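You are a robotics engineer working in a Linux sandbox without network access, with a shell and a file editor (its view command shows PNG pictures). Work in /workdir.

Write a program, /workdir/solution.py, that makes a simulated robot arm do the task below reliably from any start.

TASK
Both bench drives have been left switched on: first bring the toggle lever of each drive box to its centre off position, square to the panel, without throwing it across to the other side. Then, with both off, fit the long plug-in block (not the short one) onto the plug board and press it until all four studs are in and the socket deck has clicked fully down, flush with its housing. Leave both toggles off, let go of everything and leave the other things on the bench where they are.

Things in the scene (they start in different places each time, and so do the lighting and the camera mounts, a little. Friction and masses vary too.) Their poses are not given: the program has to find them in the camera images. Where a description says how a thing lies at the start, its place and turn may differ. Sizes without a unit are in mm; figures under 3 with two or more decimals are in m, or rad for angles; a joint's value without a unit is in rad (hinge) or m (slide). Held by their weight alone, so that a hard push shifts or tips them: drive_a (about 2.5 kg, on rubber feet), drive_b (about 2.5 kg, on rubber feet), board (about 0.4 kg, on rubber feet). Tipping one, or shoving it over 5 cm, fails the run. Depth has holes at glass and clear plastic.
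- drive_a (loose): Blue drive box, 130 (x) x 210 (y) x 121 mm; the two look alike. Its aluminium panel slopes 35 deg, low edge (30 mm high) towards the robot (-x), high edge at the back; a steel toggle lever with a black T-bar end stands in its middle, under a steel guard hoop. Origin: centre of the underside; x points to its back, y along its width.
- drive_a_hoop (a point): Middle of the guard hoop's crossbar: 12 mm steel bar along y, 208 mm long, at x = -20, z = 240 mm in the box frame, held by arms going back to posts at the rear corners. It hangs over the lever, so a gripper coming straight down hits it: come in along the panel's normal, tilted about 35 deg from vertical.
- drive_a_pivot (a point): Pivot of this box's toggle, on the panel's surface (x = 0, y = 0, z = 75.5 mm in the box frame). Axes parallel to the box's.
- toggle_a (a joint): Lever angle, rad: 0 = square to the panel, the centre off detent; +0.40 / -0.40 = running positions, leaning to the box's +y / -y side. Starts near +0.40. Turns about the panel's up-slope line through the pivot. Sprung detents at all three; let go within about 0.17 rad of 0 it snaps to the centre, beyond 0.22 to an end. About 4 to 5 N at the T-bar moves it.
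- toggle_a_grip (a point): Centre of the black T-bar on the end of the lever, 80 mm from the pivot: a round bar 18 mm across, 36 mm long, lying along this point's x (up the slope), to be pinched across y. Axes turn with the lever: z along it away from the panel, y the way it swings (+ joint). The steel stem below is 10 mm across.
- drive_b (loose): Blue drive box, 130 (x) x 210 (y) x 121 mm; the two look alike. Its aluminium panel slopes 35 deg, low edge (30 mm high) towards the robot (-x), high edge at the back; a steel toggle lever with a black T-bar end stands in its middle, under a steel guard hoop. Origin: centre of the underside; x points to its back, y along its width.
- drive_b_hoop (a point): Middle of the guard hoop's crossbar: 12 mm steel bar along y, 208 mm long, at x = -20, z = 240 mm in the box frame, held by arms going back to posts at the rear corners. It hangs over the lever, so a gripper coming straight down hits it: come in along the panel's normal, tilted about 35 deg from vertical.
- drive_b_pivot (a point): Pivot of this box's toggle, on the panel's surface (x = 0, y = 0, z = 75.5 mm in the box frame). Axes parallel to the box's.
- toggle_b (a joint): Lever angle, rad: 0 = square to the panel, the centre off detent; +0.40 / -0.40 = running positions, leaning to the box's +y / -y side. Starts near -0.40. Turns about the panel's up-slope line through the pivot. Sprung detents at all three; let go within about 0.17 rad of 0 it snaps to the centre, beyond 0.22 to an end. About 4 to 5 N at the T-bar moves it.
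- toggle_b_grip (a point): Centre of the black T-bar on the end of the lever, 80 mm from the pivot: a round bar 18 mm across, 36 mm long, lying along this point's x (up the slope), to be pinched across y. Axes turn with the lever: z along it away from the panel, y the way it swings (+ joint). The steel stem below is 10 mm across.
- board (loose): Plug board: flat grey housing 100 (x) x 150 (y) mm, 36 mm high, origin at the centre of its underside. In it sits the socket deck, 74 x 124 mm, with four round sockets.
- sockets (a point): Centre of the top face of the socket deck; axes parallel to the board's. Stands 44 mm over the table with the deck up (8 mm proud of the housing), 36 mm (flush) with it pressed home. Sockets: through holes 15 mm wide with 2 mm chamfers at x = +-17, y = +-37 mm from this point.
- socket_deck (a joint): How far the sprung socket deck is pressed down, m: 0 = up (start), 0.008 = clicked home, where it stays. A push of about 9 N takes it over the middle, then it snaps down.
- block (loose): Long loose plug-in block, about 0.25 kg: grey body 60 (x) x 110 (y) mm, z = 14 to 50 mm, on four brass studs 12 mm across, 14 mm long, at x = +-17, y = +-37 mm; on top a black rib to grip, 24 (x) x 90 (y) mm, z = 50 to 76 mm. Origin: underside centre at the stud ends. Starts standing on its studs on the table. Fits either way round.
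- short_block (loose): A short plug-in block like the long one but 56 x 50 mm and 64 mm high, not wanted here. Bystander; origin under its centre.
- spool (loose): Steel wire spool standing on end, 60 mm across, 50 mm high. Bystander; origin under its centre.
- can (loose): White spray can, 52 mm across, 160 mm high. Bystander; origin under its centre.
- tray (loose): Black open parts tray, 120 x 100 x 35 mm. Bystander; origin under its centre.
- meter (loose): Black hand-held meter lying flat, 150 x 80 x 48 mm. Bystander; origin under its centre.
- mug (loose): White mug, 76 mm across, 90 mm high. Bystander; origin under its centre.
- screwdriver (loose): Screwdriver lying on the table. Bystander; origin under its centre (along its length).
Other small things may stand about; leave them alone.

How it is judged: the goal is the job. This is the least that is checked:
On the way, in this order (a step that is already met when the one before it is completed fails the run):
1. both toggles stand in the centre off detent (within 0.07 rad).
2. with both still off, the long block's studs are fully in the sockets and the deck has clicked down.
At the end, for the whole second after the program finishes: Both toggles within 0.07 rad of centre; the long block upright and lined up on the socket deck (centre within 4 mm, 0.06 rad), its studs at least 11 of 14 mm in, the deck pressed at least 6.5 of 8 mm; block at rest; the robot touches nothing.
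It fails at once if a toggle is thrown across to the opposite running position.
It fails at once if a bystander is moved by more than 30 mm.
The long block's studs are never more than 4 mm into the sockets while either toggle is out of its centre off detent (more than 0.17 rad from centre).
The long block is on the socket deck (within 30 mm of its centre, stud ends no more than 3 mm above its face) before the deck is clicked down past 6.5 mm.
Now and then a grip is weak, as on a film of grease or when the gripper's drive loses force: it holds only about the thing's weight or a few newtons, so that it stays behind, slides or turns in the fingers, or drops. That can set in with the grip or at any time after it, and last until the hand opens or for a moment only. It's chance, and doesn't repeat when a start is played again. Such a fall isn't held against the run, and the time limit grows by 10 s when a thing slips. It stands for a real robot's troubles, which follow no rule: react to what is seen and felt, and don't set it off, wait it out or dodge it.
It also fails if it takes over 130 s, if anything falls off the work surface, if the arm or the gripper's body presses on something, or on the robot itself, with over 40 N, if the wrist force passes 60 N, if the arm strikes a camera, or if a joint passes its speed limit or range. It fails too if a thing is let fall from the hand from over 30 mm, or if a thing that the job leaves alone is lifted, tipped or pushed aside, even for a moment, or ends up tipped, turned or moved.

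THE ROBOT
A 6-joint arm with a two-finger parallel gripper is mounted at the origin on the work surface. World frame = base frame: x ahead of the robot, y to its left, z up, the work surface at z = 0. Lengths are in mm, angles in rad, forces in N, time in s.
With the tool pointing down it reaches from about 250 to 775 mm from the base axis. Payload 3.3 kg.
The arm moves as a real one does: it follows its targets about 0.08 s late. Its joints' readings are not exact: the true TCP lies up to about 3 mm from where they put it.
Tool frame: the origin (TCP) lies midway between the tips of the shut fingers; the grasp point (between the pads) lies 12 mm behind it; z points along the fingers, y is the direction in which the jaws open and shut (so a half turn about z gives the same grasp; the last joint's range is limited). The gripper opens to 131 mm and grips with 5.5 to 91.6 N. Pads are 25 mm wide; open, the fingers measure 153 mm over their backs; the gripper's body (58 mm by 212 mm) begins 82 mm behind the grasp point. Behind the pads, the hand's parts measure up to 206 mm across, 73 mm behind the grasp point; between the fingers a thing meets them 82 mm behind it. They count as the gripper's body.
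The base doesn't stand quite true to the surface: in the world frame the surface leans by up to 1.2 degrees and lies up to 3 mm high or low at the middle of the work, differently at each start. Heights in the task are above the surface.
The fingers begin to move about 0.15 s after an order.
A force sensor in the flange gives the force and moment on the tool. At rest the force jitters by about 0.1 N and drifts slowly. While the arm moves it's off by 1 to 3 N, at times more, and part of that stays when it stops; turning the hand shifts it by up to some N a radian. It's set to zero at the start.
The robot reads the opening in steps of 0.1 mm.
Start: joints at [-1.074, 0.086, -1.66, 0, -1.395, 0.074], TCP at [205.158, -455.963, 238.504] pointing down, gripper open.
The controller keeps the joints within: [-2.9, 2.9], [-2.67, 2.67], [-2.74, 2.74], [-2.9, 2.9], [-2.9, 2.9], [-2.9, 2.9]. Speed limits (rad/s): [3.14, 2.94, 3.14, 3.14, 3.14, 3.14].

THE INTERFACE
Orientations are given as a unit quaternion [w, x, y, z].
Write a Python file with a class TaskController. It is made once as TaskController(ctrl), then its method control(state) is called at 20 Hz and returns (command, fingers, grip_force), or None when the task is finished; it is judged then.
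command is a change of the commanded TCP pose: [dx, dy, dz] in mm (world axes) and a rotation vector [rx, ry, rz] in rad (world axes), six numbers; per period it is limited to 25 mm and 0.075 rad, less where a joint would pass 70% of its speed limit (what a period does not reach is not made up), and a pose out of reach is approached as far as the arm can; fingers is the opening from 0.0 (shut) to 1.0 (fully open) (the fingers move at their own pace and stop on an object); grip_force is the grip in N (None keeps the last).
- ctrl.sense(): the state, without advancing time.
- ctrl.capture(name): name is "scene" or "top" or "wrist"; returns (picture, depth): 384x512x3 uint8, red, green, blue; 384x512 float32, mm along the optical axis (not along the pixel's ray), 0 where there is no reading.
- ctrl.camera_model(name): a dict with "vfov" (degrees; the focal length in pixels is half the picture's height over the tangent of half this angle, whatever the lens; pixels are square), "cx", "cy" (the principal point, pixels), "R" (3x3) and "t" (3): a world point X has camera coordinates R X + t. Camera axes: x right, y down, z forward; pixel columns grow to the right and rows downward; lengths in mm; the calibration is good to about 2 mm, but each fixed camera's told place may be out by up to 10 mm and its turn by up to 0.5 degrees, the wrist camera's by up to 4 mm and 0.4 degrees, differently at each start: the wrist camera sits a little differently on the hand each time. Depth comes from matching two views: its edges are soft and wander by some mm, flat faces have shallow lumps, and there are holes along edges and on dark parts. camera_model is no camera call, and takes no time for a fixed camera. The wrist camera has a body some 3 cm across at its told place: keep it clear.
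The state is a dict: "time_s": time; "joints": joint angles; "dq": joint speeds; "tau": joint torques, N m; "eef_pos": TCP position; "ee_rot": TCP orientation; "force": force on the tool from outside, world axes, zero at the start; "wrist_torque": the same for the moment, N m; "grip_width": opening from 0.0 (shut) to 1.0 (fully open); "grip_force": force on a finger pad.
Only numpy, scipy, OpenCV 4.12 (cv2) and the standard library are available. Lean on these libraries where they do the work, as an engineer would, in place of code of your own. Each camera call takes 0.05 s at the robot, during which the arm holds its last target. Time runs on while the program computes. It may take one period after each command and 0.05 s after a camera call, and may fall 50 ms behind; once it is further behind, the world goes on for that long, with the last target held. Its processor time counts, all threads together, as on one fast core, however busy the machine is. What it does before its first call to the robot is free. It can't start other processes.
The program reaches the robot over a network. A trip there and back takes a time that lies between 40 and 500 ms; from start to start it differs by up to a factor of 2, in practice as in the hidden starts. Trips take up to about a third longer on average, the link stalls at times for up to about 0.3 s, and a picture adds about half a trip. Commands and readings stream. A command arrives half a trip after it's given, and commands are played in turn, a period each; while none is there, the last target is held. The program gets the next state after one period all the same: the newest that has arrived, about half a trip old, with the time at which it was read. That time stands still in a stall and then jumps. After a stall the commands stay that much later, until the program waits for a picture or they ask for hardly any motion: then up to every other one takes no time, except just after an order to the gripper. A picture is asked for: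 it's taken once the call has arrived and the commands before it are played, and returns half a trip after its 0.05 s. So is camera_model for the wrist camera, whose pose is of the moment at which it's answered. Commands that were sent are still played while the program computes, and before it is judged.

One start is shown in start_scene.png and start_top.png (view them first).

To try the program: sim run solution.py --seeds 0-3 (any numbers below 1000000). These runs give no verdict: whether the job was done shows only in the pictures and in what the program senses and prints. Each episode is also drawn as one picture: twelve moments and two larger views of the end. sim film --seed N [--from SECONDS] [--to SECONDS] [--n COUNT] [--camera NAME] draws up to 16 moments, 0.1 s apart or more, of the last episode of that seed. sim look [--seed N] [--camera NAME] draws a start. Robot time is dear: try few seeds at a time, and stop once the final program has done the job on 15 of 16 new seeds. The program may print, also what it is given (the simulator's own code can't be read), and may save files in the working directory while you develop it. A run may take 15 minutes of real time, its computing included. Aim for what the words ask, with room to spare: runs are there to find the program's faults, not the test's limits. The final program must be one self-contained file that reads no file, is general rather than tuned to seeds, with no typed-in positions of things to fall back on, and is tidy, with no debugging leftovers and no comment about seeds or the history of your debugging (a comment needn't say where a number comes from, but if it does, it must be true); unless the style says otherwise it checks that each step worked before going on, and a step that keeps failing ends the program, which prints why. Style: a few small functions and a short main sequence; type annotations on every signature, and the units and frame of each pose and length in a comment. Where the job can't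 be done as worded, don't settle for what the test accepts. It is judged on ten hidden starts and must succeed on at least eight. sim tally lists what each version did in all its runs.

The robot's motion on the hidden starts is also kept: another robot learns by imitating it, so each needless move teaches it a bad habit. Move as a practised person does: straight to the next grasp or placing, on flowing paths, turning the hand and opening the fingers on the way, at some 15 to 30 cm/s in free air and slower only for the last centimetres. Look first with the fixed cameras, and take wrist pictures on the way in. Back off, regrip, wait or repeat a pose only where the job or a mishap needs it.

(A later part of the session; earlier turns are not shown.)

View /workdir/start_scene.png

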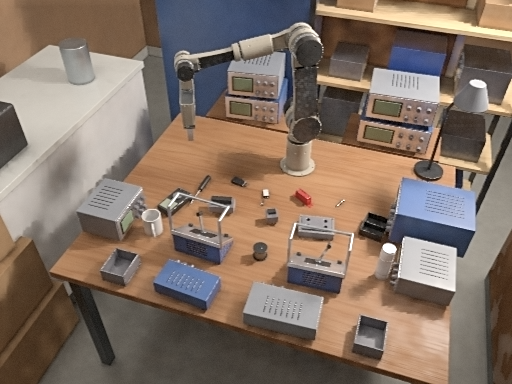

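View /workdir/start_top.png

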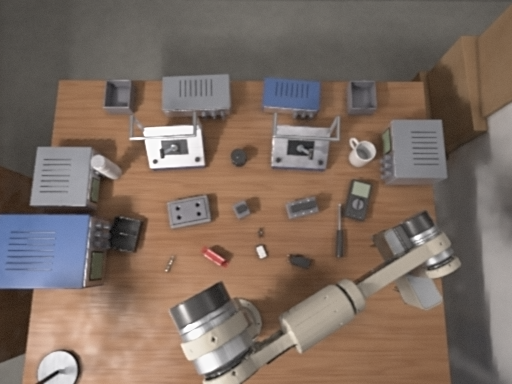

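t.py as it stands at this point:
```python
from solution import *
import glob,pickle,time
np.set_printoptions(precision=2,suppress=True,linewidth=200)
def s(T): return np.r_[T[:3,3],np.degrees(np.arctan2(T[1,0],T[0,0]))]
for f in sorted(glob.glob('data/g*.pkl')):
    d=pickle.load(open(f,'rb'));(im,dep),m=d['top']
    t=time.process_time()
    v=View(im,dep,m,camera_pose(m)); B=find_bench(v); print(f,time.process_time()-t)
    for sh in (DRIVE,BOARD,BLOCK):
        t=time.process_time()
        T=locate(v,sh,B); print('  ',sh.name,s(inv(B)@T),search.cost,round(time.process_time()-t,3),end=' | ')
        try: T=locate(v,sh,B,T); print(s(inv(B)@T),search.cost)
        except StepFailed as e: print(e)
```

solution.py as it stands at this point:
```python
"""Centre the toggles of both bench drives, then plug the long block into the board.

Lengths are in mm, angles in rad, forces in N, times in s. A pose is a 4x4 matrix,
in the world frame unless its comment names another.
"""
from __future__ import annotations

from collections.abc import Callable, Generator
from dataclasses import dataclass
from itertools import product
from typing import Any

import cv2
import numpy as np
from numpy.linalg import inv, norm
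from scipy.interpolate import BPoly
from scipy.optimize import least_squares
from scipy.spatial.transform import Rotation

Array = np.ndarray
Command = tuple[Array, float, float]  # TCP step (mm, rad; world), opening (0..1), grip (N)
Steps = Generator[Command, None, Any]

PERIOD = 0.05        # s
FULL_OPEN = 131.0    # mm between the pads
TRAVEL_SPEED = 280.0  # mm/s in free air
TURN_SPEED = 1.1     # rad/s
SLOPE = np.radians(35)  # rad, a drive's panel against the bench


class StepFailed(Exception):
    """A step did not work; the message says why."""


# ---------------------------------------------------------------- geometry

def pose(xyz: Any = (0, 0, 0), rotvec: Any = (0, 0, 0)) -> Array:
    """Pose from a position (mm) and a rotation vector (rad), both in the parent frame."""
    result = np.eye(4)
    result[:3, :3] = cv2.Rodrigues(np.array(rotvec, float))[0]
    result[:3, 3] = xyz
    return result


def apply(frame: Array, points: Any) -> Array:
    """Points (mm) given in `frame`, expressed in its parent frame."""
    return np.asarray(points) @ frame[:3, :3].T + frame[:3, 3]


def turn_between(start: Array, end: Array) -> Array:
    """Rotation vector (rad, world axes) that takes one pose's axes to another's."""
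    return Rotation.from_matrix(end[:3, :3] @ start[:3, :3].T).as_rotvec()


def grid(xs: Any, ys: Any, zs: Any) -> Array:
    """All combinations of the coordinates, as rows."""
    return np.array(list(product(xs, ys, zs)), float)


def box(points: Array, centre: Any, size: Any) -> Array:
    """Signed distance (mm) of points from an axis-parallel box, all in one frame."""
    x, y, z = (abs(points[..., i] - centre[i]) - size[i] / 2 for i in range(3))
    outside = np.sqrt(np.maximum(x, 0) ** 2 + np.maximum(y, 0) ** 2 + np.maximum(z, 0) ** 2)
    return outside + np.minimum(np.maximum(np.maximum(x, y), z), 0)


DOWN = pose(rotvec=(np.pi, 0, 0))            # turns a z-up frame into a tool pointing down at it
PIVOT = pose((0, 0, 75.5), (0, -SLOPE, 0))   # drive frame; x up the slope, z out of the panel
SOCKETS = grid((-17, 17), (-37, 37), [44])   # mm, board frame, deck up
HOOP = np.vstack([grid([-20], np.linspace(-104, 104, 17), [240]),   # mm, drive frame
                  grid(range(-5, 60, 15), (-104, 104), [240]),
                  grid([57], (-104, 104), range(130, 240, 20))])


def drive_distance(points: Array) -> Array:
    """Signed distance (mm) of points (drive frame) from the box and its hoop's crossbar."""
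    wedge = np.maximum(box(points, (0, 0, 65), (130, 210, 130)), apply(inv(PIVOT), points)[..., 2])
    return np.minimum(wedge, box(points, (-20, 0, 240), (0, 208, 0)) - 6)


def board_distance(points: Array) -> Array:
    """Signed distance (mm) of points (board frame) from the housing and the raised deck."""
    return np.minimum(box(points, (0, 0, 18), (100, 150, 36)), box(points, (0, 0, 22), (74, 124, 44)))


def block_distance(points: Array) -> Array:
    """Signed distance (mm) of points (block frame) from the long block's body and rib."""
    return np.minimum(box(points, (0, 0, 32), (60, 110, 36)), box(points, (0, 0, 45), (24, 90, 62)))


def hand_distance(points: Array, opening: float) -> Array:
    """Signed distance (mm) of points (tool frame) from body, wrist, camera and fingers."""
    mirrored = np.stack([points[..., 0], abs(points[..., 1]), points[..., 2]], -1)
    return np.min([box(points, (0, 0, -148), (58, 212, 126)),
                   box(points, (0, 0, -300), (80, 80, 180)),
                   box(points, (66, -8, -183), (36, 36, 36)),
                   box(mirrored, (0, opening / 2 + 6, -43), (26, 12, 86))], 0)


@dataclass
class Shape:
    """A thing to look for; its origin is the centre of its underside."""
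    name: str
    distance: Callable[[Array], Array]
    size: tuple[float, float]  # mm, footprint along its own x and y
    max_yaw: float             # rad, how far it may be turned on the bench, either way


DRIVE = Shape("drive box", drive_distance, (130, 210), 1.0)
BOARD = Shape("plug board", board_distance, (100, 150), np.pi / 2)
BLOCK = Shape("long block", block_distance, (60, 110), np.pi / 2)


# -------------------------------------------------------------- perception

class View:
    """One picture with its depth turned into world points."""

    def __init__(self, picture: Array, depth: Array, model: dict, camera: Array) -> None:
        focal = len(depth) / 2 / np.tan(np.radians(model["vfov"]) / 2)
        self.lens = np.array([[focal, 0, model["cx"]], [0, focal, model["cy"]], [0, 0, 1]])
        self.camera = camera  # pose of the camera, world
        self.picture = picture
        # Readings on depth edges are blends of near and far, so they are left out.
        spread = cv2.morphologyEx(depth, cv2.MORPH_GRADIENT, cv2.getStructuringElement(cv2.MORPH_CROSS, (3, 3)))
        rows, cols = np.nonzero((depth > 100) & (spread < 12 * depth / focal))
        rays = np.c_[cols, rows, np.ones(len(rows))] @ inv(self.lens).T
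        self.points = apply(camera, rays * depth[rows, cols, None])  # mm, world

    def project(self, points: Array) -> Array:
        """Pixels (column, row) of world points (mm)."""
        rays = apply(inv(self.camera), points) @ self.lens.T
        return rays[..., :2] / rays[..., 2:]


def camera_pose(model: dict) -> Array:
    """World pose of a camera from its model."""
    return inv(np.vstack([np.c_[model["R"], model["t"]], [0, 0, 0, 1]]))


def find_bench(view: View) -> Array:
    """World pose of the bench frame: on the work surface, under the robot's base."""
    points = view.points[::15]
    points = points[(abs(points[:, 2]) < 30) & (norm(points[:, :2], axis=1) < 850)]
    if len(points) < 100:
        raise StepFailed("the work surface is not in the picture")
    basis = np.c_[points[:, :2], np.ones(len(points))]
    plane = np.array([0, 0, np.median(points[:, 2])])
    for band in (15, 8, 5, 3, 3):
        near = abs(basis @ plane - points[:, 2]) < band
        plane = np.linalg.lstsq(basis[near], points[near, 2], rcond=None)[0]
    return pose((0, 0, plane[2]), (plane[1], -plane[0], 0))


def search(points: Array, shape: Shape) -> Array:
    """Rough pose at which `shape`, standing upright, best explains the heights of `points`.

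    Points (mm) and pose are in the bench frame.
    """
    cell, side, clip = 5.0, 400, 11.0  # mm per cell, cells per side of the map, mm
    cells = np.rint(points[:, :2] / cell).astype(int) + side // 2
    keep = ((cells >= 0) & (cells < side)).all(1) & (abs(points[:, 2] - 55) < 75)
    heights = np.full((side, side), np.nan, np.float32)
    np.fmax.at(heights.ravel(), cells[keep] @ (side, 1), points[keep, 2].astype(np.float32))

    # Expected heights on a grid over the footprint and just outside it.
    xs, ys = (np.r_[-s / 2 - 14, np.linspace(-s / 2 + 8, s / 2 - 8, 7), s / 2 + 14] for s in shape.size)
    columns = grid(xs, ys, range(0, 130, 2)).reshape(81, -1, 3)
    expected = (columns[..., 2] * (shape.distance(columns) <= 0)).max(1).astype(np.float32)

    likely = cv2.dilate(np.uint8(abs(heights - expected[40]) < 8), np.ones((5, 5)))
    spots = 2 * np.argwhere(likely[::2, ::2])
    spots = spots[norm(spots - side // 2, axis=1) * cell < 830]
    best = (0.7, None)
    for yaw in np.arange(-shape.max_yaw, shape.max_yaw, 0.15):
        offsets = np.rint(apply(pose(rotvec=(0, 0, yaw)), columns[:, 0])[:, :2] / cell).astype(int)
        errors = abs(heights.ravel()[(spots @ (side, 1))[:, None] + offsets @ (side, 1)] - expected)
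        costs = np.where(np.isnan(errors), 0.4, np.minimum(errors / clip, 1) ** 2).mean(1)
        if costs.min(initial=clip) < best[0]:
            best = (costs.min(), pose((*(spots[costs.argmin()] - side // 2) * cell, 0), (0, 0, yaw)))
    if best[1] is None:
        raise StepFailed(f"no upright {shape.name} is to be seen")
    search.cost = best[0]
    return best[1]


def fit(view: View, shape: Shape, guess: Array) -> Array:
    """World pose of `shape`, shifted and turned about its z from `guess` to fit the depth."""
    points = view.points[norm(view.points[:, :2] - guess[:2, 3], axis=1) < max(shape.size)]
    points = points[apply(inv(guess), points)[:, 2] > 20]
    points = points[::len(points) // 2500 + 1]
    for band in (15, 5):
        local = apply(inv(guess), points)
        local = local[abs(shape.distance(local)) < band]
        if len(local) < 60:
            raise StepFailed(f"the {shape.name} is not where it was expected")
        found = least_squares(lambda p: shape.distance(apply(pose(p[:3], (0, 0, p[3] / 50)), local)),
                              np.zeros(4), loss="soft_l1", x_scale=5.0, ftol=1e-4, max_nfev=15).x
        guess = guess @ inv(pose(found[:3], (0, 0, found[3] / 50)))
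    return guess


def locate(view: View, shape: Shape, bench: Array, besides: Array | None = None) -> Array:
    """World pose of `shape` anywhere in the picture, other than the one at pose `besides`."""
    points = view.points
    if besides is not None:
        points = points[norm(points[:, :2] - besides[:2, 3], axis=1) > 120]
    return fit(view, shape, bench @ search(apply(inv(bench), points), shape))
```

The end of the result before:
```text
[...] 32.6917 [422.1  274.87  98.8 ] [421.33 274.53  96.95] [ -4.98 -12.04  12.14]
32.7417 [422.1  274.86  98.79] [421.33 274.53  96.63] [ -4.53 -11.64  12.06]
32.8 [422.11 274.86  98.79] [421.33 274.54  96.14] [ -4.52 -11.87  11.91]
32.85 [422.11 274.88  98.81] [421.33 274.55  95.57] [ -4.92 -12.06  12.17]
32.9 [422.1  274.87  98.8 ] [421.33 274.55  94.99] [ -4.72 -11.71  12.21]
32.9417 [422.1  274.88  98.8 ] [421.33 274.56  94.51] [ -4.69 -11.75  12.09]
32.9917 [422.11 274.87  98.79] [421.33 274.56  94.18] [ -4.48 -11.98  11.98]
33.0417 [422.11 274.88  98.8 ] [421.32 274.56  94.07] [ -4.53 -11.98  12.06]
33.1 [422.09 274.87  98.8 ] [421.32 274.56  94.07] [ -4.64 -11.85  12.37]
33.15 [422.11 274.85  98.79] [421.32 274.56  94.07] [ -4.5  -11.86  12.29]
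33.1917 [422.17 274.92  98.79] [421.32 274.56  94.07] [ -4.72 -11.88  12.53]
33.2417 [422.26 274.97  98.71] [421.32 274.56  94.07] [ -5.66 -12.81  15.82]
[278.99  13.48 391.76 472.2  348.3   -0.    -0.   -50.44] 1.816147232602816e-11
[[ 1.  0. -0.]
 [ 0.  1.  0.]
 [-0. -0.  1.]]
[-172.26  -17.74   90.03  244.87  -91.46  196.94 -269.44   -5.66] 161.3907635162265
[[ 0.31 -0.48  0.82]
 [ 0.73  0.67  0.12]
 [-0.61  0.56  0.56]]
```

```bash
cd /workdir; cat > t6.py <<'E'
from base import *
import pickle
np.set_printoptions(precision=2,suppress=True,linewidth=200)
for f in ('57788','32646'):
    log,pics=pickle.load(open(f'data/e{f}.pkl','rb'))
    for tag,im,dep,m,C,M,g in pics:
        v=View(im,dep,m,C)
        B=find_bench(v); print(tag,'bench',np.degrees(B[:2,2]),np.degrees(g[:2,2]))
        if tag.startswith('drive'):
            D=fit(v,DRIVE,g); p=apply(inv(D),v.points); print('  z',(inv(B)@D)[2,3]); p=p[(abs(p[:,1])<125)&(abs(p[:,0])<85)]
            a=p[(p[:,2]>232)&(p[:,0]>0)&(p[:,0]<40)]; print('  arms',np.median(a[a[:,1]>0],0),np.median(a[a[:,1]<0],0))
            a=p[(p[:,2]>150)&(p[:,2]<220)&(p[:,0]>30)]; print('  posts',np.median(a[a[:,1]>0],0),np.median(a[a[:,1]<0],0))
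            q=apply(inv(PIVOT),p); a=q[(abs(q[:,2]-80)<20)&(abs(q[:,0])<30)&(abs(q[:,1])<50)]; print('  T',len(a),np.percentile(a,[2,50,98],axis=0).T.ravel())
            a=q[abs(q[:,2])<2];print('  panel',np.percentile(a,[.5,99.5],axis=0).T.ravel())
E
python3 t6.py
```

```text
drive bench [ 0.09 -1.23] [ 0.11 -0.73]
  z 0.6046403832482241
  arms [ 19.45  99.59 245.38] [  19.2  -102.04  243.5 ]
  posts [ 53.84  99.92 194.13] [  51.06 -102.26  193.12]
  T 572 [-15.95   0.42  16.59 -37.17 -29.54 -21.93  66.94  81.13  83.22]
  panel [ -77.44   65.06 -101.34  101.32   -1.87    1.94]
drive_off bench [ 0.21 -1.34] [ 0.11 -0.73]
  z 0.7359417295319428
  arms [ 19.08 101.68 245.53] [  20.14 -100.51  243.25]
  posts [ 53.91 102.11 195.46] [  51.17 -100.87  194.07]
  T 430 [-15.07   1.9   17.09  -4.47   2.83  10.09  84.49  87.66  89.72]
  panel [-77.51  70.78 -98.89 104.19  -1.91   1.95]
drive bench [ 0.53 -1.09] [ 0.11 -0.73]
  z 1.1016677446407428
  arms [ 20.04  98.62 244.59] [  18.91 -102.99  242.9 ]
  posts [ 53.08  98.72 195.01] [  51.47 -103.41  191.69]
  T 537 [-15.19   1.92  16.78  22.49  29.83  37.71  76.19  81.    83.16]
  panel [ -78.73   62.38 -102.7    99.64   -1.9     1.94]
drive_off bench [ 0.9  -0.89] [ 0.11 -0.73]
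  z 1.5627702392293235
  arms [ 18.36 103.38 243.99] [ 19.14 -98.85 242.7 ]
  posts [ 53.04 103.78 194.54] [ 51.59 -99.19 194.68]
  T 426 [-15.68   0.47  16.    -4.2    3.21  10.55  84.17  87.68  89.65]
  panel [-80.44  69.08 -98.24 105.03  -1.94   1.95]
block bench [-0.16 -1.16] [ 0.11 -0.73]
board bench [ 0.52 -0.85] [ 0.11 -0.73]
above bench [ 0.57 -0.64] [ 0.11 -0.73]
end bench [ 0.7  -0.57] [ 0.11 -0.73]
drive bench [ 0.95 -0.34] [ 1.14 -0.33]
  z 0.06333245258699449
  arms [ 19.08  98.62 244.45] [  19.41 -102.45  244.11]
  posts [ 52.14  99.02 196.47] [  52.8  -102.75  197.01]
  T 508 [-14.47   1.74  17.11  20.84  28.18  35.04  77.34  81.2   83.11]
  panel [ -76.6    74.07 -103.15   99.     -1.89    1.92]
drive_off bench [ 1.26 -0.72] [ 1.14 -0.33]
  z 0.34831005552872085
  arms [ 19.54 100.56 244.84] [  19.14 -100.93  243.22]
  posts [ 53.52 101.01 195.1 ] [  51.68 -101.29  195.83]
  T 390 [-14.78   1.56  16.52  -5.37   1.1    7.65  84.17  87.25  89.39]
  panel [ -76.83   69.79 -100.09  102.42   -1.89    1.94]
drive bench [ 1.25 -0.21] [ 1.14 -0.33]
  z 0.7087123199924399
  arms [ 19.44  98.9  243.44] [  19.2  -102.24  243.45]
  posts [ 51.58  99.13 197.87] [  52.87 -102.61  198.02]
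  T 559 [-15.61   0.52  16.95 -39.83 -31.88 -24.82  63.35  81.08  83.19]
  panel [ -78.41   73.09 -103.07   99.03   -1.86    1.94]
drive_off bench [1.53 0.09] [ 1.14 -0.33]
  z 1.459081228014183
  arms [ 19.51 100.34 241.99] [  19.7  -100.87  243.64]
  posts [ 50.73 100.72 194.7 ] [  52.86 -101.4   195.52]
  T 426 [-16.16  -0.46  15.39  -9.19  -1.73   4.72  83.93  87.27  89.32]
  panel [ -78.26   68.81 -103.35   99.67   -1.9     1.94]
block bench [ 0.98 -0.13] [ 1.14 -0.33]
board bench [ 1.24 -0.04] [ 1.14 -0.33]
above bench [1.33 0.15] [ 1.14 -0.33]
end bench [1.45 0.25] [ 1.14 -0.33]
```

```bash
cd /workdir; cat > solution.py <<'E'
"""Centre the toggles of both bench drives, then plug the long block into the board.

Lengths are in mm, angles in rad, forces in N, times in s. A pose is a 4x4 matrix,
in the world frame unless its comment names another.
"""
from collections.abc import Callable, Generator
from itertools import product
from typing import Any, NamedTuple

import cv2
import numpy as np
from numpy.linalg import inv, norm
from scipy.ndimage import convolve1d
from scipy.optimize import least_squares
from scipy.spatial.transform import Rotation

Array = np.ndarray
Command = tuple[Array, float, float]  # TCP step (mm, rad; world), opening (0..1), grip (N)
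Steps = Generator[Command, None, Any]

PERIOD = 0.05          # s
TRAVEL_SPEED = 260.0   # mm/s in free air
NEAR_SPEED = 150.0     # mm/s on the way into and out of a grasp
INSERT_SPEED = 30.0    # mm/s with the studs at the sockets
TURN_SPEED = 1.0       # rad/s
CLEARANCE = 18.0       # mm wanted between the hand and whatever it passes
FULL_OPEN = 131.0      # mm between the pads
TOGGLE_OPEN = 106.0    # mm; spans the T-bar in either running position
T_BAR = 18.0           # mm across
TOGGLE_GRIP = 14.0     # N
BLOCK_GRIP = 45.0      # N
PRESS_FORCE = 14.0     # N; well over the 9 N that clicks the deck
CARRY_HEIGHT = 98.0    # mm, stud ends over the bench while carried
HALF_IN = 33.0         # mm, stud ends over the bench; lower than the deck's face can go
SEATED = 22.0          # mm, stud ends over the bench with the deck clicked home
SLOPE = np.radians(35)  # rad, a drive's panel against the bench


class StepFailed(Exception):
    """A step did not work; the message says why."""


# ---------------------------------------------------------------- geometry

def pose(xyz: Any = (0, 0, 0), rotvec: Any = (0, 0, 0)) -> Array:
    """Pose from a position (mm) and a rotation vector (rad), both in the parent frame."""
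    result = np.eye(4)
    result[:3, :3] = cv2.Rodrigues(np.array(rotvec, float))[0]
    result[:3, 3] = xyz
    return result


def up(height: float) -> Array:
    """Shift (mm) along a frame's own z."""
    return pose((0, 0, height))


def apply(frame: Array, points: Any) -> Array:
    """Points (mm) given in `frame`, expressed in its parent frame."""
    return np.asarray(points) @ frame[:3, :3].T + frame[:3, 3]


def difference(start: Array, end: Array) -> Array:
    """Shift (mm) and rotation vector (rad) from one pose to another, in their parent's axes."""
    turn = Rotation.from_matrix(end[:3, :3] @ start[:3, :3].T).as_rotvec()
    return np.r_[end[:3, 3] - start[:3, 3], turn]


def heading(frame: Array) -> float:
    """Direction (rad) of a pose's x axis about its parent's z."""
    return float(np.arctan2(frame[1, 0], frame[0, 0]))


def grid(xs: Any, ys: Any, zs: Any) -> Array:
    """All combinations of the coordinates, as rows."""
    return np.stack(np.meshgrid(xs, ys, zs, indexing="ij"), -1).reshape(-1, 3).astype(float)


def box(points: Array, centre: Any, size: Any) -> Array:
    """Signed distance (mm) of points from an axis-parallel box, all in one frame."""
    x, y, z = (abs(points[..., i] - centre[i]) - size[i] / 2 for i in range(3))
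    outside = np.sqrt(np.maximum(x, 0) ** 2 + np.maximum(y, 0) ** 2 + np.maximum(z, 0) ** 2)
    return outside + np.minimum(np.maximum(np.maximum(x, y), z), 0)


def fold(points: Array) -> Array:
    """Points (mm) mirrored onto the +y side of their frame."""
    return np.stack([points[..., 0], abs(points[..., 1]), points[..., 2]], -1)


def outline(half_x: float, half_y: float, z: float) -> Array:
    """A level rectangle (mm) about its frame's z axis, as 16 runs of 6 points."""
    corners = np.array([(half_x, half_y, z), (-half_x, half_y, z),
                        (-half_x, -half_y, z), (half_x, -half_y, z)])
    sides = np.linspace(corners, np.roll(corners, -1, 0), 28, axis=1)
    return sides[:, 2:-2].reshape(16, 6, 3)


def socket_rims(radius: float, z: float) -> Array:
    """Circles (mm, board frame) about the four sockets, as 32 runs of 6 points."""
    angles = np.linspace(0, 2 * np.pi, 48, endpoint=False)
    circle = radius * np.c_[np.cos(angles), np.sin(angles), np.zeros(48)]
    return (grid((-17, 17), (-37, 37), z)[:, None] + circle).reshape(32, 6, 3)


# ------------------------------------------------------------------ models

DOWN = pose(rotvec=(np.pi, 0, 0))            # turns a z-up frame into a tool pointing down at it
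HALF_TURN = pose(rotvec=(0, 0, np.pi))       # about a frame's own z
PIVOT = pose((0, 0, 75.5), (0, -SLOPE, 0))   # drive frame; x up the slope, z out of the panel
HOOP_AND_LEVER = np.vstack([                 # mm, drive frame, with the toggle off
    grid(-26, np.linspace(-108, 108, 13), (234, 246)),
    grid(range(-5, 66, 17), (-108, 108), 246),
    grid(57, (-108, 108), range(130, 240, 20)),
    apply(PIVOT, grid((-18, 0, 18), (-7, 7), 89))])


def drive_distance(points: Array) -> Array:
    """Signed distance (mm) of points (drive frame) from the box and its hoop."""
    wedge = np.maximum(box(points, (0, 0, 65), (130, 210, 130)), apply(inv(PIVOT), points)[..., 2])
    hoop = np.minimum(box(points, (-20, 0, 240), (0, 202, 0)),
                      box(fold(points), (18, 101, 240), (76, 0, 0)))
    return np.minimum(wedge, hoop - 6)


def board_distance(points: Array) -> Array:
    """Signed distance (mm) of points (board frame) from the housing and the raised deck."""
    return np.minimum(box(points, (0, 0, 18), (100, 150, 36)), box(points, (0, 0, 22), (74, 124, 44)))


def flush_board_distance(points: Array) -> Array:
    """Signed distance (mm) of points (board frame) from the board with its deck down."""
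    return box(points, (0, 0, 18), (100, 150, 36))


def block_distance(points: Array) -> Array:
    """Signed distance (mm) of points (block frame) from the long block's body and rib."""
    return np.minimum(box(points, (0, 0, 32), (60, 110, 36)), box(points, (0, 0, 45), (24, 90, 62)))


def finger_distance(points: Array, opening: float) -> Array:
    """Signed distance (mm) of points (tool frame) from fingers that are `opening` mm apart."""
    return box(fold(points), (0, opening / 2 + 6, -43), (26, 12, 86))


def hand_distance(points: Array, opening: float) -> Array:
    """Signed distance (mm) of points (tool frame) from body, wrist, camera and fingers."""
    return np.min([box(points, (0, 0, -150), (58, 212, 120)), box(points, (0, 0, -300), (80, 80, 180)),
                   box(points, (66, -8, -183), (36, 36, 36)), finger_distance(points, opening)], 0)


class Shape(NamedTuple):
    """A thing to look for; its frame's origin is the centre of its underside."""
    name: str
    distance: Callable[[Array], Array]
    size: tuple[float, float, float]  # mm along its own axes
    edges: Array | None = None        # mm, own frame; runs of points on edges that show in colour


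DRIVE = Shape("drive box", drive_distance, (130, 210, 121))
BOARD = Shape("plug board", board_distance, (100, 150, 44),
              np.vstack([socket_rims(7.5, 42), outline(37, 62, 44), outline(50, 75, 35)]))
FLUSH_BOARD = Shape("plug board", flush_board_distance, (100, 150, 36),
                    np.vstack([socket_rims(7.5, 34), outline(50, 75, 35)]))
BLOCK = Shape("long block", block_distance, (60, 110, 76),
              np.vstack([outline(12, 45, 75), outline(30, 55, 49)]))


class Grasp(NamedTuple):
    """A way to hold the block by its rib."""
    tool: Array       # pose of the tool, block frame
    width: float      # mm between the pads
    stand_off: float  # mm back along tool x, from where the camera sees the sockets past the block


def grasps() -> list[tuple[float, Grasp]]:
    """Grasps across the rib and over its ends, each with a cost (s) that ranks them."""
    result = []
    for side in (np.eye(4), HALF_TURN):
        across = side @ pose((0, 0, 57), (0, 0, np.pi / 2)) @ DOWN
        result += [(abs(x) / 4, Grasp(across @ pose((x, 0, 0)), 24.0, 117.0)) for x in (0, -12, 12)]
        result.append((2.0, Grasp(side @ up(57) @ DOWN, 90.0, 75.0)))
    return result


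# -------------------------------------------------------------- perception

class View:
    """One picture with its depth turned into world points."""

    def __init__(self, picture: Array, depth: Array, model: dict, camera: Array) -> None:
        focal = len(depth) / 2 / np.tan(np.radians(model["vfov"]) / 2)  # pixels
        self.lens = np.array([[focal, 0, model["cx"]], [0, focal, model["cy"]], [0, 0, 1]])
        self.camera = camera  # pose of the camera, world
        self.picture, self.depth = picture, depth
        # Readings on depth edges are blends of near and far, so they are left out.
        cross = cv2.getStructuringElement(cv2.MORPH_CROSS, (3, 3))
        spread = cv2.morphologyEx(depth, cv2.MORPH_GRADIENT, cross)
        rows, cols = np.nonzero((depth > 130) & (spread < 12 * depth / focal))
        rays = np.c_[cols, rows, np.ones(len(rows))] @ inv(self.lens).T
        self.points = apply(camera, rays * depth[rows, cols, None])  # mm, world

    def project(self, points: Array) -> Array:
        """Pixels (column, row) of world points (mm)."""
        rays = apply(inv(self.camera), points) @ self.lens.T
        return np.float32(rays[..., :2] / rays[..., 2:])


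def camera_pose(model: dict) -> Array:
    """World pose of a camera from its model."""
    return inv(np.vstack([np.c_[model["R"], model["t"]], [0, 0, 0, 1]]))


def find_bench(view: View) -> Array:
    """World pose of the bench frame: on the work surface, under the robot's base."""
    points = view.points[::15]
    points = points[(abs(points[:, 2]) < 30) & (norm(points[:, :2], axis=1) < 850)]
    if len(points) < 100:
        raise StepFailed("the work surface is not in the picture")
    basis = np.c_[points[:, :2], np.ones(len(points))]
    plane = np.array([0, 0, np.median(points[:, 2])])
    for band in (15, 8, 5, 3, 3):  # mm
        near = abs(basis @ plane - points[:, 2]) < band
        plane = np.linalg.lstsq(basis[near], points[near, 2], rcond=None)[0]
    return pose((0, 0, plane[2]), (plane[1], -plane[0], 0))


def search(points: Array, shape: Shape) -> list[Array]:
    """Rough poses at which `shape`, standing upright, explains the points' heights, best first.

    Points (mm) and poses are in the bench frame.
    """
    cell, side = 5.0, 400  # mm per cell, cells per side of the height map
    cells = np.rint(points[:, :2] / cell).astype(int) + side // 2
    keep = ((cells >= 0) & (cells < side)).all(1) & (abs(points[:, 2] - 35) < 95)
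    heights = np.full((side, side), np.nan, np.float32)
    np.fmax.at(heights.ravel(), cells[keep] @ (side, 1), np.float32(points[keep, 2].clip(0)))

    # Expected heights (mm) on a 9 x 9 grid whose border lies just outside the footprint.
    xs, ys = (np.r_[-s / 2 - 14, np.linspace(-s / 2 + 8, s / 2 - 8, 7), s / 2 + 14] for s in shape.size[:2])
    columns = grid(xs, ys, range(0, 130, 2)).reshape(81, -1, 3)
    expected = np.float32((columns[..., 2] * (shape.distance(columns) <= 0)).max(1))

    likely = cv2.dilate(np.uint8(abs(heights - expected[40]) < 8), np.ones((5, 5)))
    spots = 2 * np.argwhere(likely[::2, ::2])
    spots = spots[norm(spots - side // 2, axis=1) * cell < 830]
    yaws = np.arange(-np.pi / 2, np.pi / 2, 0.15)
    costs = np.empty((len(spots), len(yaws)))
    for i, yaw in enumerate(yaws):
        offsets = np.rint(apply(pose(rotvec=(0, 0, yaw)), columns[:, 0])[:, :2] / cell).astype(int)
        errors = heights.ravel()[(spots @ (side, 1))[:, None] + offsets @ (side, 1)] - expected
        costs[:, i] = np.where(np.isnan(errors), 0.4, np.minimum((errors / 11) ** 2, 1)).mean(1)

    found = []
    while len(found) < 3 and costs.min(initial=1) < 0.6:
        spot, i = np.unravel_index(costs.argmin(), costs.shape)
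        found.append(pose((*(spots[spot] - side // 2) * cell, 0), (0, 0, yaws[i])))
        costs[norm(spots - spots[spot], axis=1) * cell < shape.size[0]] = 1
    return found


def fit_depth(view: View, shape: Shape, guess: Array, may_lean: bool = False) -> Array:
    """World pose near `guess` at which `shape` fits the depth; its z axis is kept unless it may lean."""
    def change(values: Array) -> Array:
        return pose(values[:3], (values[3:] if may_lean else np.array([0, 0, values[3]])) / 50)

    points = view.points[norm(view.points[:, :2] - guess[:2, 3], axis=1) < norm(shape.size[:2]) / 2 + 30]
    points = points[::len(points) // 4000 + 1]
    for band in (16, 5):  # mm
        local = apply(inv(guess), points)
        local = local[(abs(shape.distance(local)) < band) & (local[:, 2] > 18)]
        if len(local) < 60:
            raise StepFailed(f"the {shape.name} is not where it was expected")
        best = least_squares(lambda values: shape.distance(apply(change(values), local)),
                             np.zeros(6 if may_lean else 4), loss="soft_l1", x_scale=5.0, ftol=1e-4, max_nfev=15)
        guess = guess @ inv(change(best.x))

    local = apply(inv(guess), points)
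    local = local[box(local, (0, 0, 0), np.multiply(shape.size, (0.9, 0.9, 2.2))) < 0]
    if np.sum(abs(shape.distance(local)) < 4) < max(60, 0.8 * len(local)):
        raise StepFailed(f"what stands there does not look like the {shape.name}")
    return guess


def fit_edges(view: View, shape: Shape, guess: Array) -> Array:
    """World pose within a few mm of `guess` at which the shape's edges lie on the picture's."""
    grey = np.log(np.float32(cv2.cvtColor(view.picture, cv2.COLOR_RGB2GRAY)) + 30)
    gradient = np.dstack([cv2.Sobel(grey, -1, 1, 0), cv2.Sobel(grey, -1, 0, 1)])
    edges = apply(guess, shape.edges)
    seen = cv2.remap(cv2.dilate(view.depth, np.ones((3, 3))), view.project(edges), None, cv2.INTER_NEAREST)
    edges = shape.edges[(seen > apply(inv(view.camera), edges)[..., 2] - 8).all(1)]
    if len(edges) < 0.3 * len(shape.edges):
        raise StepFailed(f"too little of the {shape.name} is in view")

    for step, count in ((0.7, 5), (0.15, 4)):  # mm; a turn counts as its arc at 50 mm
        pixels = view.project(apply(guess, edges))
        along = np.gradient(pixels, axis=1)
        across = along[..., ::-1] * np.float32([1, -1]) / norm(along, axis=2, keepdims=True)
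        rates = [view.project(apply(guess @ unit, edges)) - pixels
                 for unit in (pose((1, 0, 0)), pose((0, 1, 0)), pose(rotvec=(0, 0, 1 / 50)))]
        trials = np.float32(grid(*[step * np.arange(-count, count + 1)] * 3))
        moved = pixels + np.tensordot(trials, rates, 1)
        samples = cv2.remap(gradient, moved.reshape(len(trials), -1, 2), None, cv2.INTER_CUBIC)
        contrast = np.einsum("trpa,rpa->tr", samples.reshape(moved.shape), across)
        x, y, arc = trials[np.log1p(abs(contrast)).sum(1).argmax()]
        guess = guess @ pose((x, y, 0), (0, 0, arc / 50))
    return guess


def fit_block(view: View, guess: Array) -> Array:
    """World pose of the block near `guess`; a lean too small to measure is taken as none."""
    block = fit_depth(view, BLOCK, guess, may_lean=True)
    if block[:3, 2] @ guess[:3, 2] > np.cos(0.04):
        offset = inv(guess) @ block
        block = fit_depth(view, BLOCK, guess @ pose(offset[:3, 3], (0, 0, heading(offset))))
    return fit_edges(view, BLOCK, block)


def locate(view: View, shape: Shape, bench: Array, count: int = 1) -> list[Array]:
    """World poses of `count` things of this shape standing on the bench (world pose)."""
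    found = []
    for rough in search(apply(inv(bench), view.points), shape):
        try:
            thing = fit_depth(view, shape, bench @ rough)
        except StepFailed:
            continue
        if abs((inv(bench) @ thing)[2, 3]) < 0.11 * shape.size[2]:
            found.append(thing)
        if len(found) == count:
            return found
    raise StepFailed(f"the {shape.name} was not found standing on the bench")


class Scene:
    """World poses of the job's things, and world points (mm) on what the hand must avoid."""

    def __init__(self, view: View, tool: Array) -> None:
        self.bench = find_bench(view)
        self.drives = sorted(locate(view, DRIVE, self.bench, 2), key=lambda d: norm((d - tool)[:3, 3]))
        self.board, = locate(view, BOARD, self.bench)
        self.block, = locate(view, BLOCK, self.bench)

        radius = norm(view.points[:, :2], axis=1)
        height = apply(inv(self.bench), view.points)[:, 2]
        points = view.points[(radius > 180) & (radius < 900) & (height > 25) & (height < 300)]
        points = points[np.argsort(-points[:, 2])]
        points = points[np.unique(np.rint(points[:, :2] / 10) @ (1000, 1), return_index=True)[1]]
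        keep = hand_distance(apply(inv(tool), points), FULL_OPEN) > 40
        keep &= block_distance(apply(inv(self.block), points)) > 15
        for drive in self.drives:  # thin parts show poorly from afar, so the model stands in for them
            keep &= box(apply(inv(drive), points), (0, 0, 200), (190, 270, 200)) > 0
        self.obstacles = np.vstack([points[keep], *(apply(d, HOOP_AND_LEVER) for d in self.drives)])

    def shift(self, offset: Array) -> None:
        """Move everything by `offset` (mm, world): the top camera's error, as seen from the wrist."""
        self.obstacles += offset
        for frame in (self.bench, self.board, self.block, *self.drives):
            frame[:3, 3] += offset

    def clearance(self, tool: Array, opening: float, grasp: Grasp | None = None) -> float:
        """Room (mm, at most CLEARANCE) around the hand at world pose `tool`, and a block it holds."""
        points = apply(inv(tool), self.obstacles)
        points = points[(abs(points[:, 0]) < 110) & (abs(points[:, 1]) < 130) & (points[:, 2] < 80)]
        room = hand_distance(points, opening).min(initial=CLEARANCE)
        if grasp:
            room = box(apply(grasp.tool, points), (0, 0, 25), (60, 110, 50)).min(initial=room)
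        return float(room)


# ------------------------------------------------------------------ motion

Leg = tuple[Array, float]  # world pose of the tool to pass, and the speed (mm/s) towards it


def duration(start: Array, end: Array, speed: float = TRAVEL_SPEED) -> float:
    """Time (s) to go from one world pose to another at `speed` (mm/s)."""
    step = difference(start, end)
    return float(norm([norm(step[:3]) / speed, norm(step[3:]) / TURN_SPEED], 3))


def blend(start: Array, legs: list[Leg]) -> list[Array]:
    """World poses, one per period, along the legs, with corners and speed changes rounded off."""
    corners = [start] + [corner for corner, _ in legs]
    times = np.cumsum([0] + [duration(a, b, speed) + 1e-6 for a, (b, speed) in zip(corners, legs)])
    half = int(np.clip(times[-1] / PERIOD / 3, 2, 5))  # periods, half the smoothing window
    ticks = PERIOD * np.arange(1 - half, np.ceil(times[-1] / PERIOD) + half + 1)
    offsets = np.array([difference(start, corner) for corner in corners])
    path = np.column_stack([np.interp(ticks, times, column) for column in offsets.T])
    window = np.hanning(2 * half + 3)[1:-1]
    path = convolve1d(path, window / window.sum(), axis=0, mode="nearest")
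    axes = pose(-start[:3, 3]) @ start
    return [pose(start[:3, 3] + offset[:3], offset[3:]) @ axes for offset in path]


def route(scene: Scene, start: Array, leave: Array, goal: Array, opening: float,
          grasp: Grasp | None = None) -> list[Leg]:
    """The most direct clear way from `start` by `leave` to `goal` (world poses of the tool)."""
    step = difference(leave, goal)
    vias = [pose(leave[:3, 3] + share * step[:3], share * step[3:]) @ pose(-leave[:3, 3]) @ leave
            for share in (0.25, 0.75)]
    wanted = min(scene.clearance(end, opening, grasp) for end in (start, leave, goal)) - 2
    best_room, best_legs = -np.inf, []
    for inward, higher in sorted(product((0, 30, 60, 110), (0, 30, 70, 130)), key=norm):  # mm
        bends = [pose((*(-inward * via[:2, 3] / norm(via[:2, 3])), higher)) @ via for via in vias]
        legs = [(leave, NEAR_SPEED)] + [(corner, TRAVEL_SPEED) for corner in (*bends, goal)]
        room = min(scene.clearance(tool, opening, grasp) for tool in blend(start, legs)[::2])
        if room >= wanted:
            return legs
        if room > best_room + 2:
            best_room, best_legs = room, legs
    if best_room < 5:
        raise StepFailed("there is no clear way for the hand")
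    return best_legs


class Arm:
    """Turns moves into commands, and keeps the commanded pose and the newest state."""

    def __init__(self, ctrl: Any) -> None:
        self.ctrl = ctrl
        self.wrist_model = ctrl.camera_model("wrist")
        self.state = ctrl.sense()
        self.target = self.home = self.tool()  # commanded and first pose of the tool, world
        self.mount = inv(self.home) @ camera_pose(self.wrist_model)  # wrist camera's pose, tool frame
        self.opening, self.grip = FULL_OPEN, TOGGLE_GRIP  # as ordered: mm, N

    def tool(self) -> Array:
        """Measured world pose of the tool."""
        turn = Rotation.from_quat(self.state["ee_rot"], scalar_first=True)
        return pose(self.state["eef_pos"], turn.as_rotvec())

    def width(self) -> float:
        """Measured opening (mm)."""
        return self.state["grip_width"] * FULL_OPEN

    def command(self, target: Array) -> Command:
        """The command that takes the tool to a world pose in one period."""
        step, self.target = difference(self.target, target), target
        return step, self.opening / FULL_OPEN, self.grip

    def hold(self, seconds: float) -> Steps:
        """Keep the pose while the fingers work or the arm catches up."""
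        for _ in range(round(seconds / PERIOD)):
            yield self.command(self.target)

    def move(self, legs: list[Leg], grasp: Grasp | None = None) -> Steps:
        """Follow the legs; with a grasp, stop as soon as the block leaves the fingers."""
        for target in blend(self.target, legs):
            yield self.command(target)
            if grasp and self.width() < grasp.width - 6:
                raise StepFailed("the block slipped out of the fingers")

    def feel(self) -> Steps:
        """Wait until all commands are played; gives the upward force (N) on the tool then."""
        yield from self.hold(0.1)
        self.ctrl.camera_model("wrist")  # answered only after the commands before it
        self.state = self.ctrl.sense()
        return float(self.state["force"][2])

    def pinch(self, width: float, grip: float, name: str) -> Steps:
        """Shut the fingers with `grip` (N) and check that they stop on something `width` mm wide."""
        travel = self.opening - width  # mm
        self.opening, self.grip = 0.0, grip
        yield from self.hold(0.2 + travel / 230)
        yield from self.feel()
        for _ in range(12):
            if abs(self.width() - width) < 2.5:
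                return
            yield from self.hold(PERIOD)
        raise StepFailed(f"the fingers stopped {self.width():.1f} mm apart, not on the {name}")

    def release(self, opening: float) -> Steps:
        """Open to `opening` (mm), and wait only until the pads have let go."""
        self.opening = opening
        yield from self.hold(0.2)

    def look(self) -> Steps:
        """Gives a wrist view, without the fingers, from the end of the last move."""
        yield from self.hold(0.1)
        picture, depth = self.ctrl.capture("wrist")
        self.state = self.ctrl.sense()
        tool = self.tool()
        lag = difference(self.target, tool)
        if norm(lag[:3]) > 5 or norm(lag[3:]) > 0.02:  # the controller has cut some steps short
            self.target = tool
        view = View(picture, depth, self.wrist_model, tool @ self.mount)
        points = view.points[::2]
        view.points = points[finger_distance(apply(inv(tool), points), self.width()) > 6]
        return view

    def look_from_top(self) -> View:
        """A view from the fixed top camera."""
        model = self.ctrl.camera_model("top")
        return View(*self.ctrl.capture("top"), model, camera_pose(model))


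# ----------------------------------------------------------------- toggles

def facing_panel(drive: Array, distance: float) -> Array:
    """World pose of the tool on the panel's normal, its tips `distance` mm out from the pivot."""
    return drive @ PIVOT @ up(distance) @ DOWN


def lever_angle(view: View, drive: Array) -> float:
    """The toggle's angle (rad) from where its T-bar is seen; `drive` is a world pose."""
    points = apply(inv(drive @ PIVOT), view.points)
    bar = points[box(points, (0, 0, 82), (50, 100, 24)) < 0]
    if len(bar) < 15:
        raise StepFailed("the toggle's T-bar is not in view")
    return float(np.arcsin(np.median(bar[:, 1]) / 80))


def centre_toggle(arm: Arm, scene: Scene, index: int, leave: Array) -> Steps:
    """Switch one drive off, setting out by world pose `leave`; gives the pose to leave it by.

    The jaws shut about the off position: one finger brings the lever there
    while the other bars the way across.
    """
    arm.opening = TOGGLE_OPEN
    for _ in range(3):
        drive = scene.drives[index]
        yield from arm.move(route(scene, arm.target, leave, facing_panel(drive, 150), TOGGLE_OPEN))
        try:
            view = yield from arm.look()
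            drive = fit_depth(view, DRIVE, fit_depth(view, DRIVE, drive))
            scene.shift((drive - scene.drives[index])[:3, 3])
            if abs(lever_angle(view, drive)) < 0.07:
                return arm.target
            yield from arm.move([(facing_panel(drive, 65), NEAR_SPEED)])
            yield from arm.pinch(T_BAR, TOGGLE_GRIP, "T-bar at the off position")
            yield from arm.release(TOGGLE_OPEN)
            return facing_panel(drive, 135)
        except StepFailed as reason:
            print(f"toggle {index + 1}: {reason}")
            yield from arm.release(TOGGLE_OPEN)
            leave = facing_panel(drive, 135)
    raise StepFailed(f"toggle {index + 1} could not be centred")


# ------------------------------------------------------------------- block

def board_lookout(board: Array, grasp: Grasp) -> Array:
    """World pose of the tool from which the camera sees both the held block and the sockets."""
    return board @ up(CARRY_HEIGHT) @ grasp.tool @ pose((-grasp.stand_off, 0, 0))


def choose_grasp(scene: Scene, start: Array) -> Grasp:
    """The quickest grasp from world pose `start` that has room at the block and at the board.

    The block fits either way round, so the board's frame is turned to the way chosen.
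    """
    options = []
    for (cost, grasp), board in product(grasps(), (scene.board, scene.board @ HALF_TURN)):
        stops = [scene.block @ up(70) @ grasp.tool, scene.block @ grasp.tool,
                 board_lookout(board, grasp), board @ up(70) @ grasp.tool, board @ up(SEATED) @ grasp.tool]
        headings = np.array([heading(stop) for stop in stops])
        twists = headings - [np.arctan2(stop[1, 3], stop[0, 3]) for stop in stops]  # rad, last joint
        if abs(twists).max() > 2.6 or abs(np.diff(headings, prepend=heading(start))).max() > 2.8:
            continue
        room = min(scene.clearance(stop, grasp.width + 30) for stop in stops)
        cost += sum(duration(a, b) for a, b in zip([start] + stops, stops)) + max(0.0, 12 - room)
        if room > 2:
            options.append((cost, grasp, board))
    if not options:
        raise StepFailed("no grasp of the block leaves room for the hand")
    _, grasp, scene.board = min(options, key=lambda option: option[0])
    return grasp


def pick_block(arm: Arm, scene: Scene, leave: Array) -> Steps:
    """Go by world pose `leave` to the block and grip its rib; gives the grasp."""
    grasp = choose_grasp(scene, leave)
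    arm.opening = grasp.width + 30
    above = scene.block @ up(70) @ grasp.tool
    if duration(arm.target, above) > 0.1:
        yield from arm.move(route(scene, arm.target, leave, above, arm.opening))
        scene.block = fit_block((yield from arm.look()), scene.block)
    yield from arm.move([(scene.block @ up(height) @ grasp.tool, NEAR_SPEED) for height in (35, 0)])
    yield from arm.pinch(grasp.width, BLOCK_GRIP, "block's rib")
    return grasp


def fit_board(view: View, guess: Array) -> Array:
    """World pose of the empty board near `guess`, whether its deck is up or down."""
    points = apply(inv(guess), view.points)
    deck = points[box(points, (0, 0, 40), (50, 100, 40)) < 0, 2]
    around = points[box(points, (0, 0, 0), (220, 270, 24)) < 0, 2]
    if min(len(deck), len(around)) < 100:
        raise StepFailed("the plug board is not in view")
    shape = BOARD if np.median(deck) - np.median(around) > 40 else FLUSH_BOARD
    return fit_edges(view, shape, fit_depth(view, shape, guess))


def enter_sockets(arm: Arm, scene: Scene, grasp: Grasp) -> Steps:
    """Carry the block to the board and lower its studs into the sockets.

    Gives the grasp as seen on the way, and the upward force (N) with the block hanging free.
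    """
    lifted = up(max(25.0, 75 - (inv(scene.bench) @ scene.block)[2, 3])) @ arm.target
    lookout = board_lookout(scene.board, grasp)
    yield from arm.move(route(scene, arm.target, lifted, lookout, grasp.width, grasp), grasp)
    view = yield from arm.look()
    free = arm.state["force"][2]
    held = fit_block(view, arm.tool() @ inv(grasp.tool))
    grasp = grasp._replace(tool=inv(held) @ arm.tool())
    scene.board = fit_board(view, scene.board)

    descent = ((85, TRAVEL_SPEED), (58, NEAR_SPEED / 2), (HALF_IN, INSERT_SPEED))  # mm over the bench, mm/s
    yield from arm.move([(scene.board @ up(height) @ grasp.tool, speed) for height, speed in descent], grasp)
    if (yield from arm.feel()) - free > 10:
        raise StepFailed("the studs did not go into the sockets")
    return grasp, free


def press_home(arm: Arm, scene: Scene, grasp: Grasp, free: float) -> Steps:
    """Press until the deck is felt on its stop; `free` is the unloaded upward force (N)."""
    for beyond in range(2, 15, 2):  # mm; the arm yields, and a weak grip slides down to the block's body
        height = (inv(scene.board) @ arm.target @ inv(grasp.tool))[2, 3]
        push = pose(scene.board[:3, 2] * (SEATED - beyond - height))
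        yield from arm.move([(push @ arm.target, INSERT_SPEED)], grasp)
        if (yield from arm.feel()) - free > PRESS_FORCE:
            return
    raise StepFailed("the deck's stop was not felt")


def in_sockets(scene: Scene, height: float) -> bool:
    """Whether the block stands square in the sockets, its stud ends under `height` (mm, board frame)."""
    block = inv(scene.board) @ scene.block
    square = abs(block[1, 0]) < 0.06 and block[2, 2] > np.cos(0.06)
    return bool(square and norm(block[:2, 3]) < 4 and block[2, 3] < height)


def find_block_again(arm: Arm, scene: Scene) -> Steps:
    """Gives the world pose of a block that was lost, as the top camera sees it with the arm aside."""
    yield from arm.move(route(scene, arm.target, arm.target, arm.home, arm.opening))
    view = arm.look_from_top()
    return locate(view, BLOCK, find_bench(view))[0]


def let_go(arm: Arm, scene: Scene, grasp: Grasp) -> Steps:
    """Open, rise clear of the block and see where it stands."""
    expected = arm.tool() @ inv(grasp.tool)
    yield from arm.release(grasp.width + 30)
    yield from arm.move([(up(72) @ arm.target, NEAR_SPEED)])
    scene.block = fit_block((yield from arm.look()), expected)


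def plug_block(arm: Arm, scene: Scene, leave: Array) -> Steps:
    """Fit the block and click the deck home, setting out by world pose `leave`."""
    grasp = yield from pick_block(arm, scene, leave)
    try:
        grasp, free = yield from enter_sockets(arm, scene, grasp)
        yield from press_home(arm, scene, grasp, free)
    except StepFailed as reason:
        print(f"block: {reason}")
    yield from let_go(arm, scene, grasp)
    if not in_sockets(scene, SEATED + 3):
        raise StepFailed("not seated")


def job(arm: Arm) -> Steps:
    """The whole task."""
    scene = Scene(arm.look_from_top(), arm.target)
    leave = arm.target
    for index in range(2):
        leave = yield from centre_toggle(arm, scene, index, leave)
    yield from plug_block(arm, scene, leave)
    print("done: both toggles are off and the block is pressed home")


class TaskController:
    """Plays the job one command at a time."""

    def __init__(self, ctrl: Any) -> None:
        cv2.setNumThreads(1)
        self.arm = Arm(ctrl)
        self.steps = job(self.arm)

    def control(self, state: dict) -> Command | None:
        """The next command, or None once the job is done or has been given up."""
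        self.arm.state = state
        try:
            return next(self.steps, None)
        except StepFailed as reason:
            print(f"stopped: {reason}")
            return None
E
cat > devtail.py <<'E'

# ======== dev instrumentation
import pickle as _pk, time as _tm
np.set_printoptions(precision=2,suppress=True,linewidth=200)
_L={'log':[],'calls':[]}; _A=[None]
def _s(T): return np.r_[T[:3,3],np.degrees(Rotation.from_matrix(T[:3,:3]).as_rotvec())]
def _t(): return '%.2f'%_A[0].state['time_s']
def _wrap(n,show):
    f=globals()[n]
    def g(*a,**k):
        t=_tm.process_time()
        rec=[n,[(x.picture,x.depth,x.lens,x.camera,np.float32(x.points)) if isinstance(x,View) else x.copy() if isinstance(x,np.ndarray) else None for x in a],None]
        _L['calls'].append(rec)
        r=f(*a,**k); rec[2]=r if isinstance(r,np.ndarray) else None
        if VERBOSE or n in('choose_grasp','in_sockets'): print(_t(),n,show(a,r),'%dms'%(1e3*(_tm.process_time()-t)))
        return r
    globals()[n]=g
_wrap('fit_block',lambda a,r:_s(inv(a[1])@r)); _wrap('fit_board',lambda a,r:_s(inv(a[1])@r))
_wrap('lever_angle',lambda a,r:round(r,3)); _wrap('choose_grasp',lambda a,r:(r.width,r.tool[:2,3],round(a[0].clearance(a[0].block@r.tool,r.width+30),1),round(a[0].clearance(a[0].board@up(22)@r.tool,r.width+30),1)))
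_wrap('route',lambda a,r:((r[1][0]-(.75*a[2]+.25*a[3]))[:3,3],round(min(a[0].clearance(t,*a[4:]) for t in blend(a[1],r)[::3]),1)))
_wrap('in_sockets',lambda a,r:(r,_s(inv(a[0].board)@a[0].block)))
_feel=Arm.feel
def _f(s):
    r=yield from _feel(s)
    if VERBOSE: print(_t(),'feel',s.state['force'],difference(s.target,s.tool())[:3],round(s.width(),1))
    return r
Arm.feel=_f
_top=Arm.look_from_top
def _tp(s):
    v=_top(s); _L.setdefault('top',[]).append((v.picture,v.depth,s.ctrl.camera_model('top'))); return v
Arm.look_from_top=_tp
_TC=TaskController
class TaskController(_TC):
    def control(s,st):
        _A[0]=s.arm; c=super().control(st); _L['log'].append((st,s.arm.target.copy(),s.arm.opening))
        if c is None:
            fn='/workdir/data/r%d.pkl'%(int(abs(s.arm.ctrl.camera_model('top')['t'][0])*1000)%100000); print(fn); _pk.dump(_L,open(fn,'wb'))
            return c
        return HOOK(s.arm,c)
def HOOK(arm,c): return c
VERBOSE=1
E
cat > t.py <<'E'
from solution import *
import glob,pickle,time
np.set_printoptions(precision=2,suppress=True,linewidth=200)
def fk(q): return pose((0,0,279),(0,0,q[0]))@pose(rotvec=(0,q[1],0))@pose((0,13.48,391.76),(0,-q[2],0))@pose((0,0,472.2),(0,0,q[3]))@pose((0,-50.44,0),(0,-q[4],0))@pose((0,0,348.3),(0,0,q[5]+np.pi))
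def ik(T,q):
    for _ in range(2):
        F=fk(q);J=np.array([difference(F,fk(q+1e-4*e))/1e-4 for e in np.eye(6)]).T; q=q+np.linalg.solve(J,difference(F,T))
    return q
Q0=np.array([-1.074,.086,-1.66,0,-1.395,.074])
def plan(sc):
    q=Q0;T=fk(q);leave=T;out=[];Q=[]
    def go(legs,*a):
        nonlocal q,T
        m=0;P=blend(T,legs)
        for p in P: n=ik(p,q);m=max(m,abs(n-q).max()/.05/3.14);q=n;Q.append(q)
        if a: out.append('%.1fs js%.2f det%d room%d'%(len(P)*.05,m,norm((legs[1][0]-.75*legs[0][0]-.25*legs[-1][0])[:3,3]),min(sc.clearance(p,*a) for p in P)))
        T=P[-1]
    for d in sc.drives:
        go(route(sc,T,leave,facing_panel(d,150),106),106); go([(facing_panel(d,65),150)]); leave=facing_panel(d,135)
    g=choose_grasp(sc,leave); go(route(sc,T,leave,sc.block@up(70)@g.tool,g.width+30),g.width+30); go([(sc.block@g.tool,150)])
    go(route(sc,T,up(75)@T,board_lookout(sc.board,g),g.width,g),g.width,g)
    Q=np.array(Q);return f'{g.width} {g.tool[1,3]:.0f} '+' | '.join(out)+' q5 %.2f q6 %.2f q3 %.2f'%(Q[:,4].max(),abs(Q[:,5]).max(),Q[:,2].min())
if __name__=='__main__':
  for f in sorted(glob.glob('data/g*.pkl')):
    d=pickle.load(open(f,'rb'));(im,dep),m=d['top']
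    t=time.process_time()
    try:
        sc=Scene(View(im,dep,m,camera_pose(m)),fk(Q0)); print(f,round(time.process_time()-t,2),plan(sc))
    except StepFailed as e: print(f,e)
E
OMP_NUM_THREADS=1 OPENBLAS_NUM_THREADS=1 python3 t.py
```

```text
data/g20275.pkl the drive box was not found standing on the bench
data/g23057.pkl the drive box was not found standing on the bench
data/g32646.pkl the drive box was not found standing on the bench
data/g38643.pkl the drive box was not found standing on the bench
data/g39022.pkl the drive box was not found standing on the bench
data/g57306.pkl the drive box was not found standing on the bench
data/g57788.pkl the drive box was not found standing on the bench
data/g73587.pkl the drive box was not found standing on the bench
data/g82500.pkl the drive box was not found standing on the bench
data/g83740.pkl the drive box was not found standing on the bench
data/g84618.pkl the drive box was not found standing on the bench
data/g94374.pkl the drive box was not found standing on the bench
```

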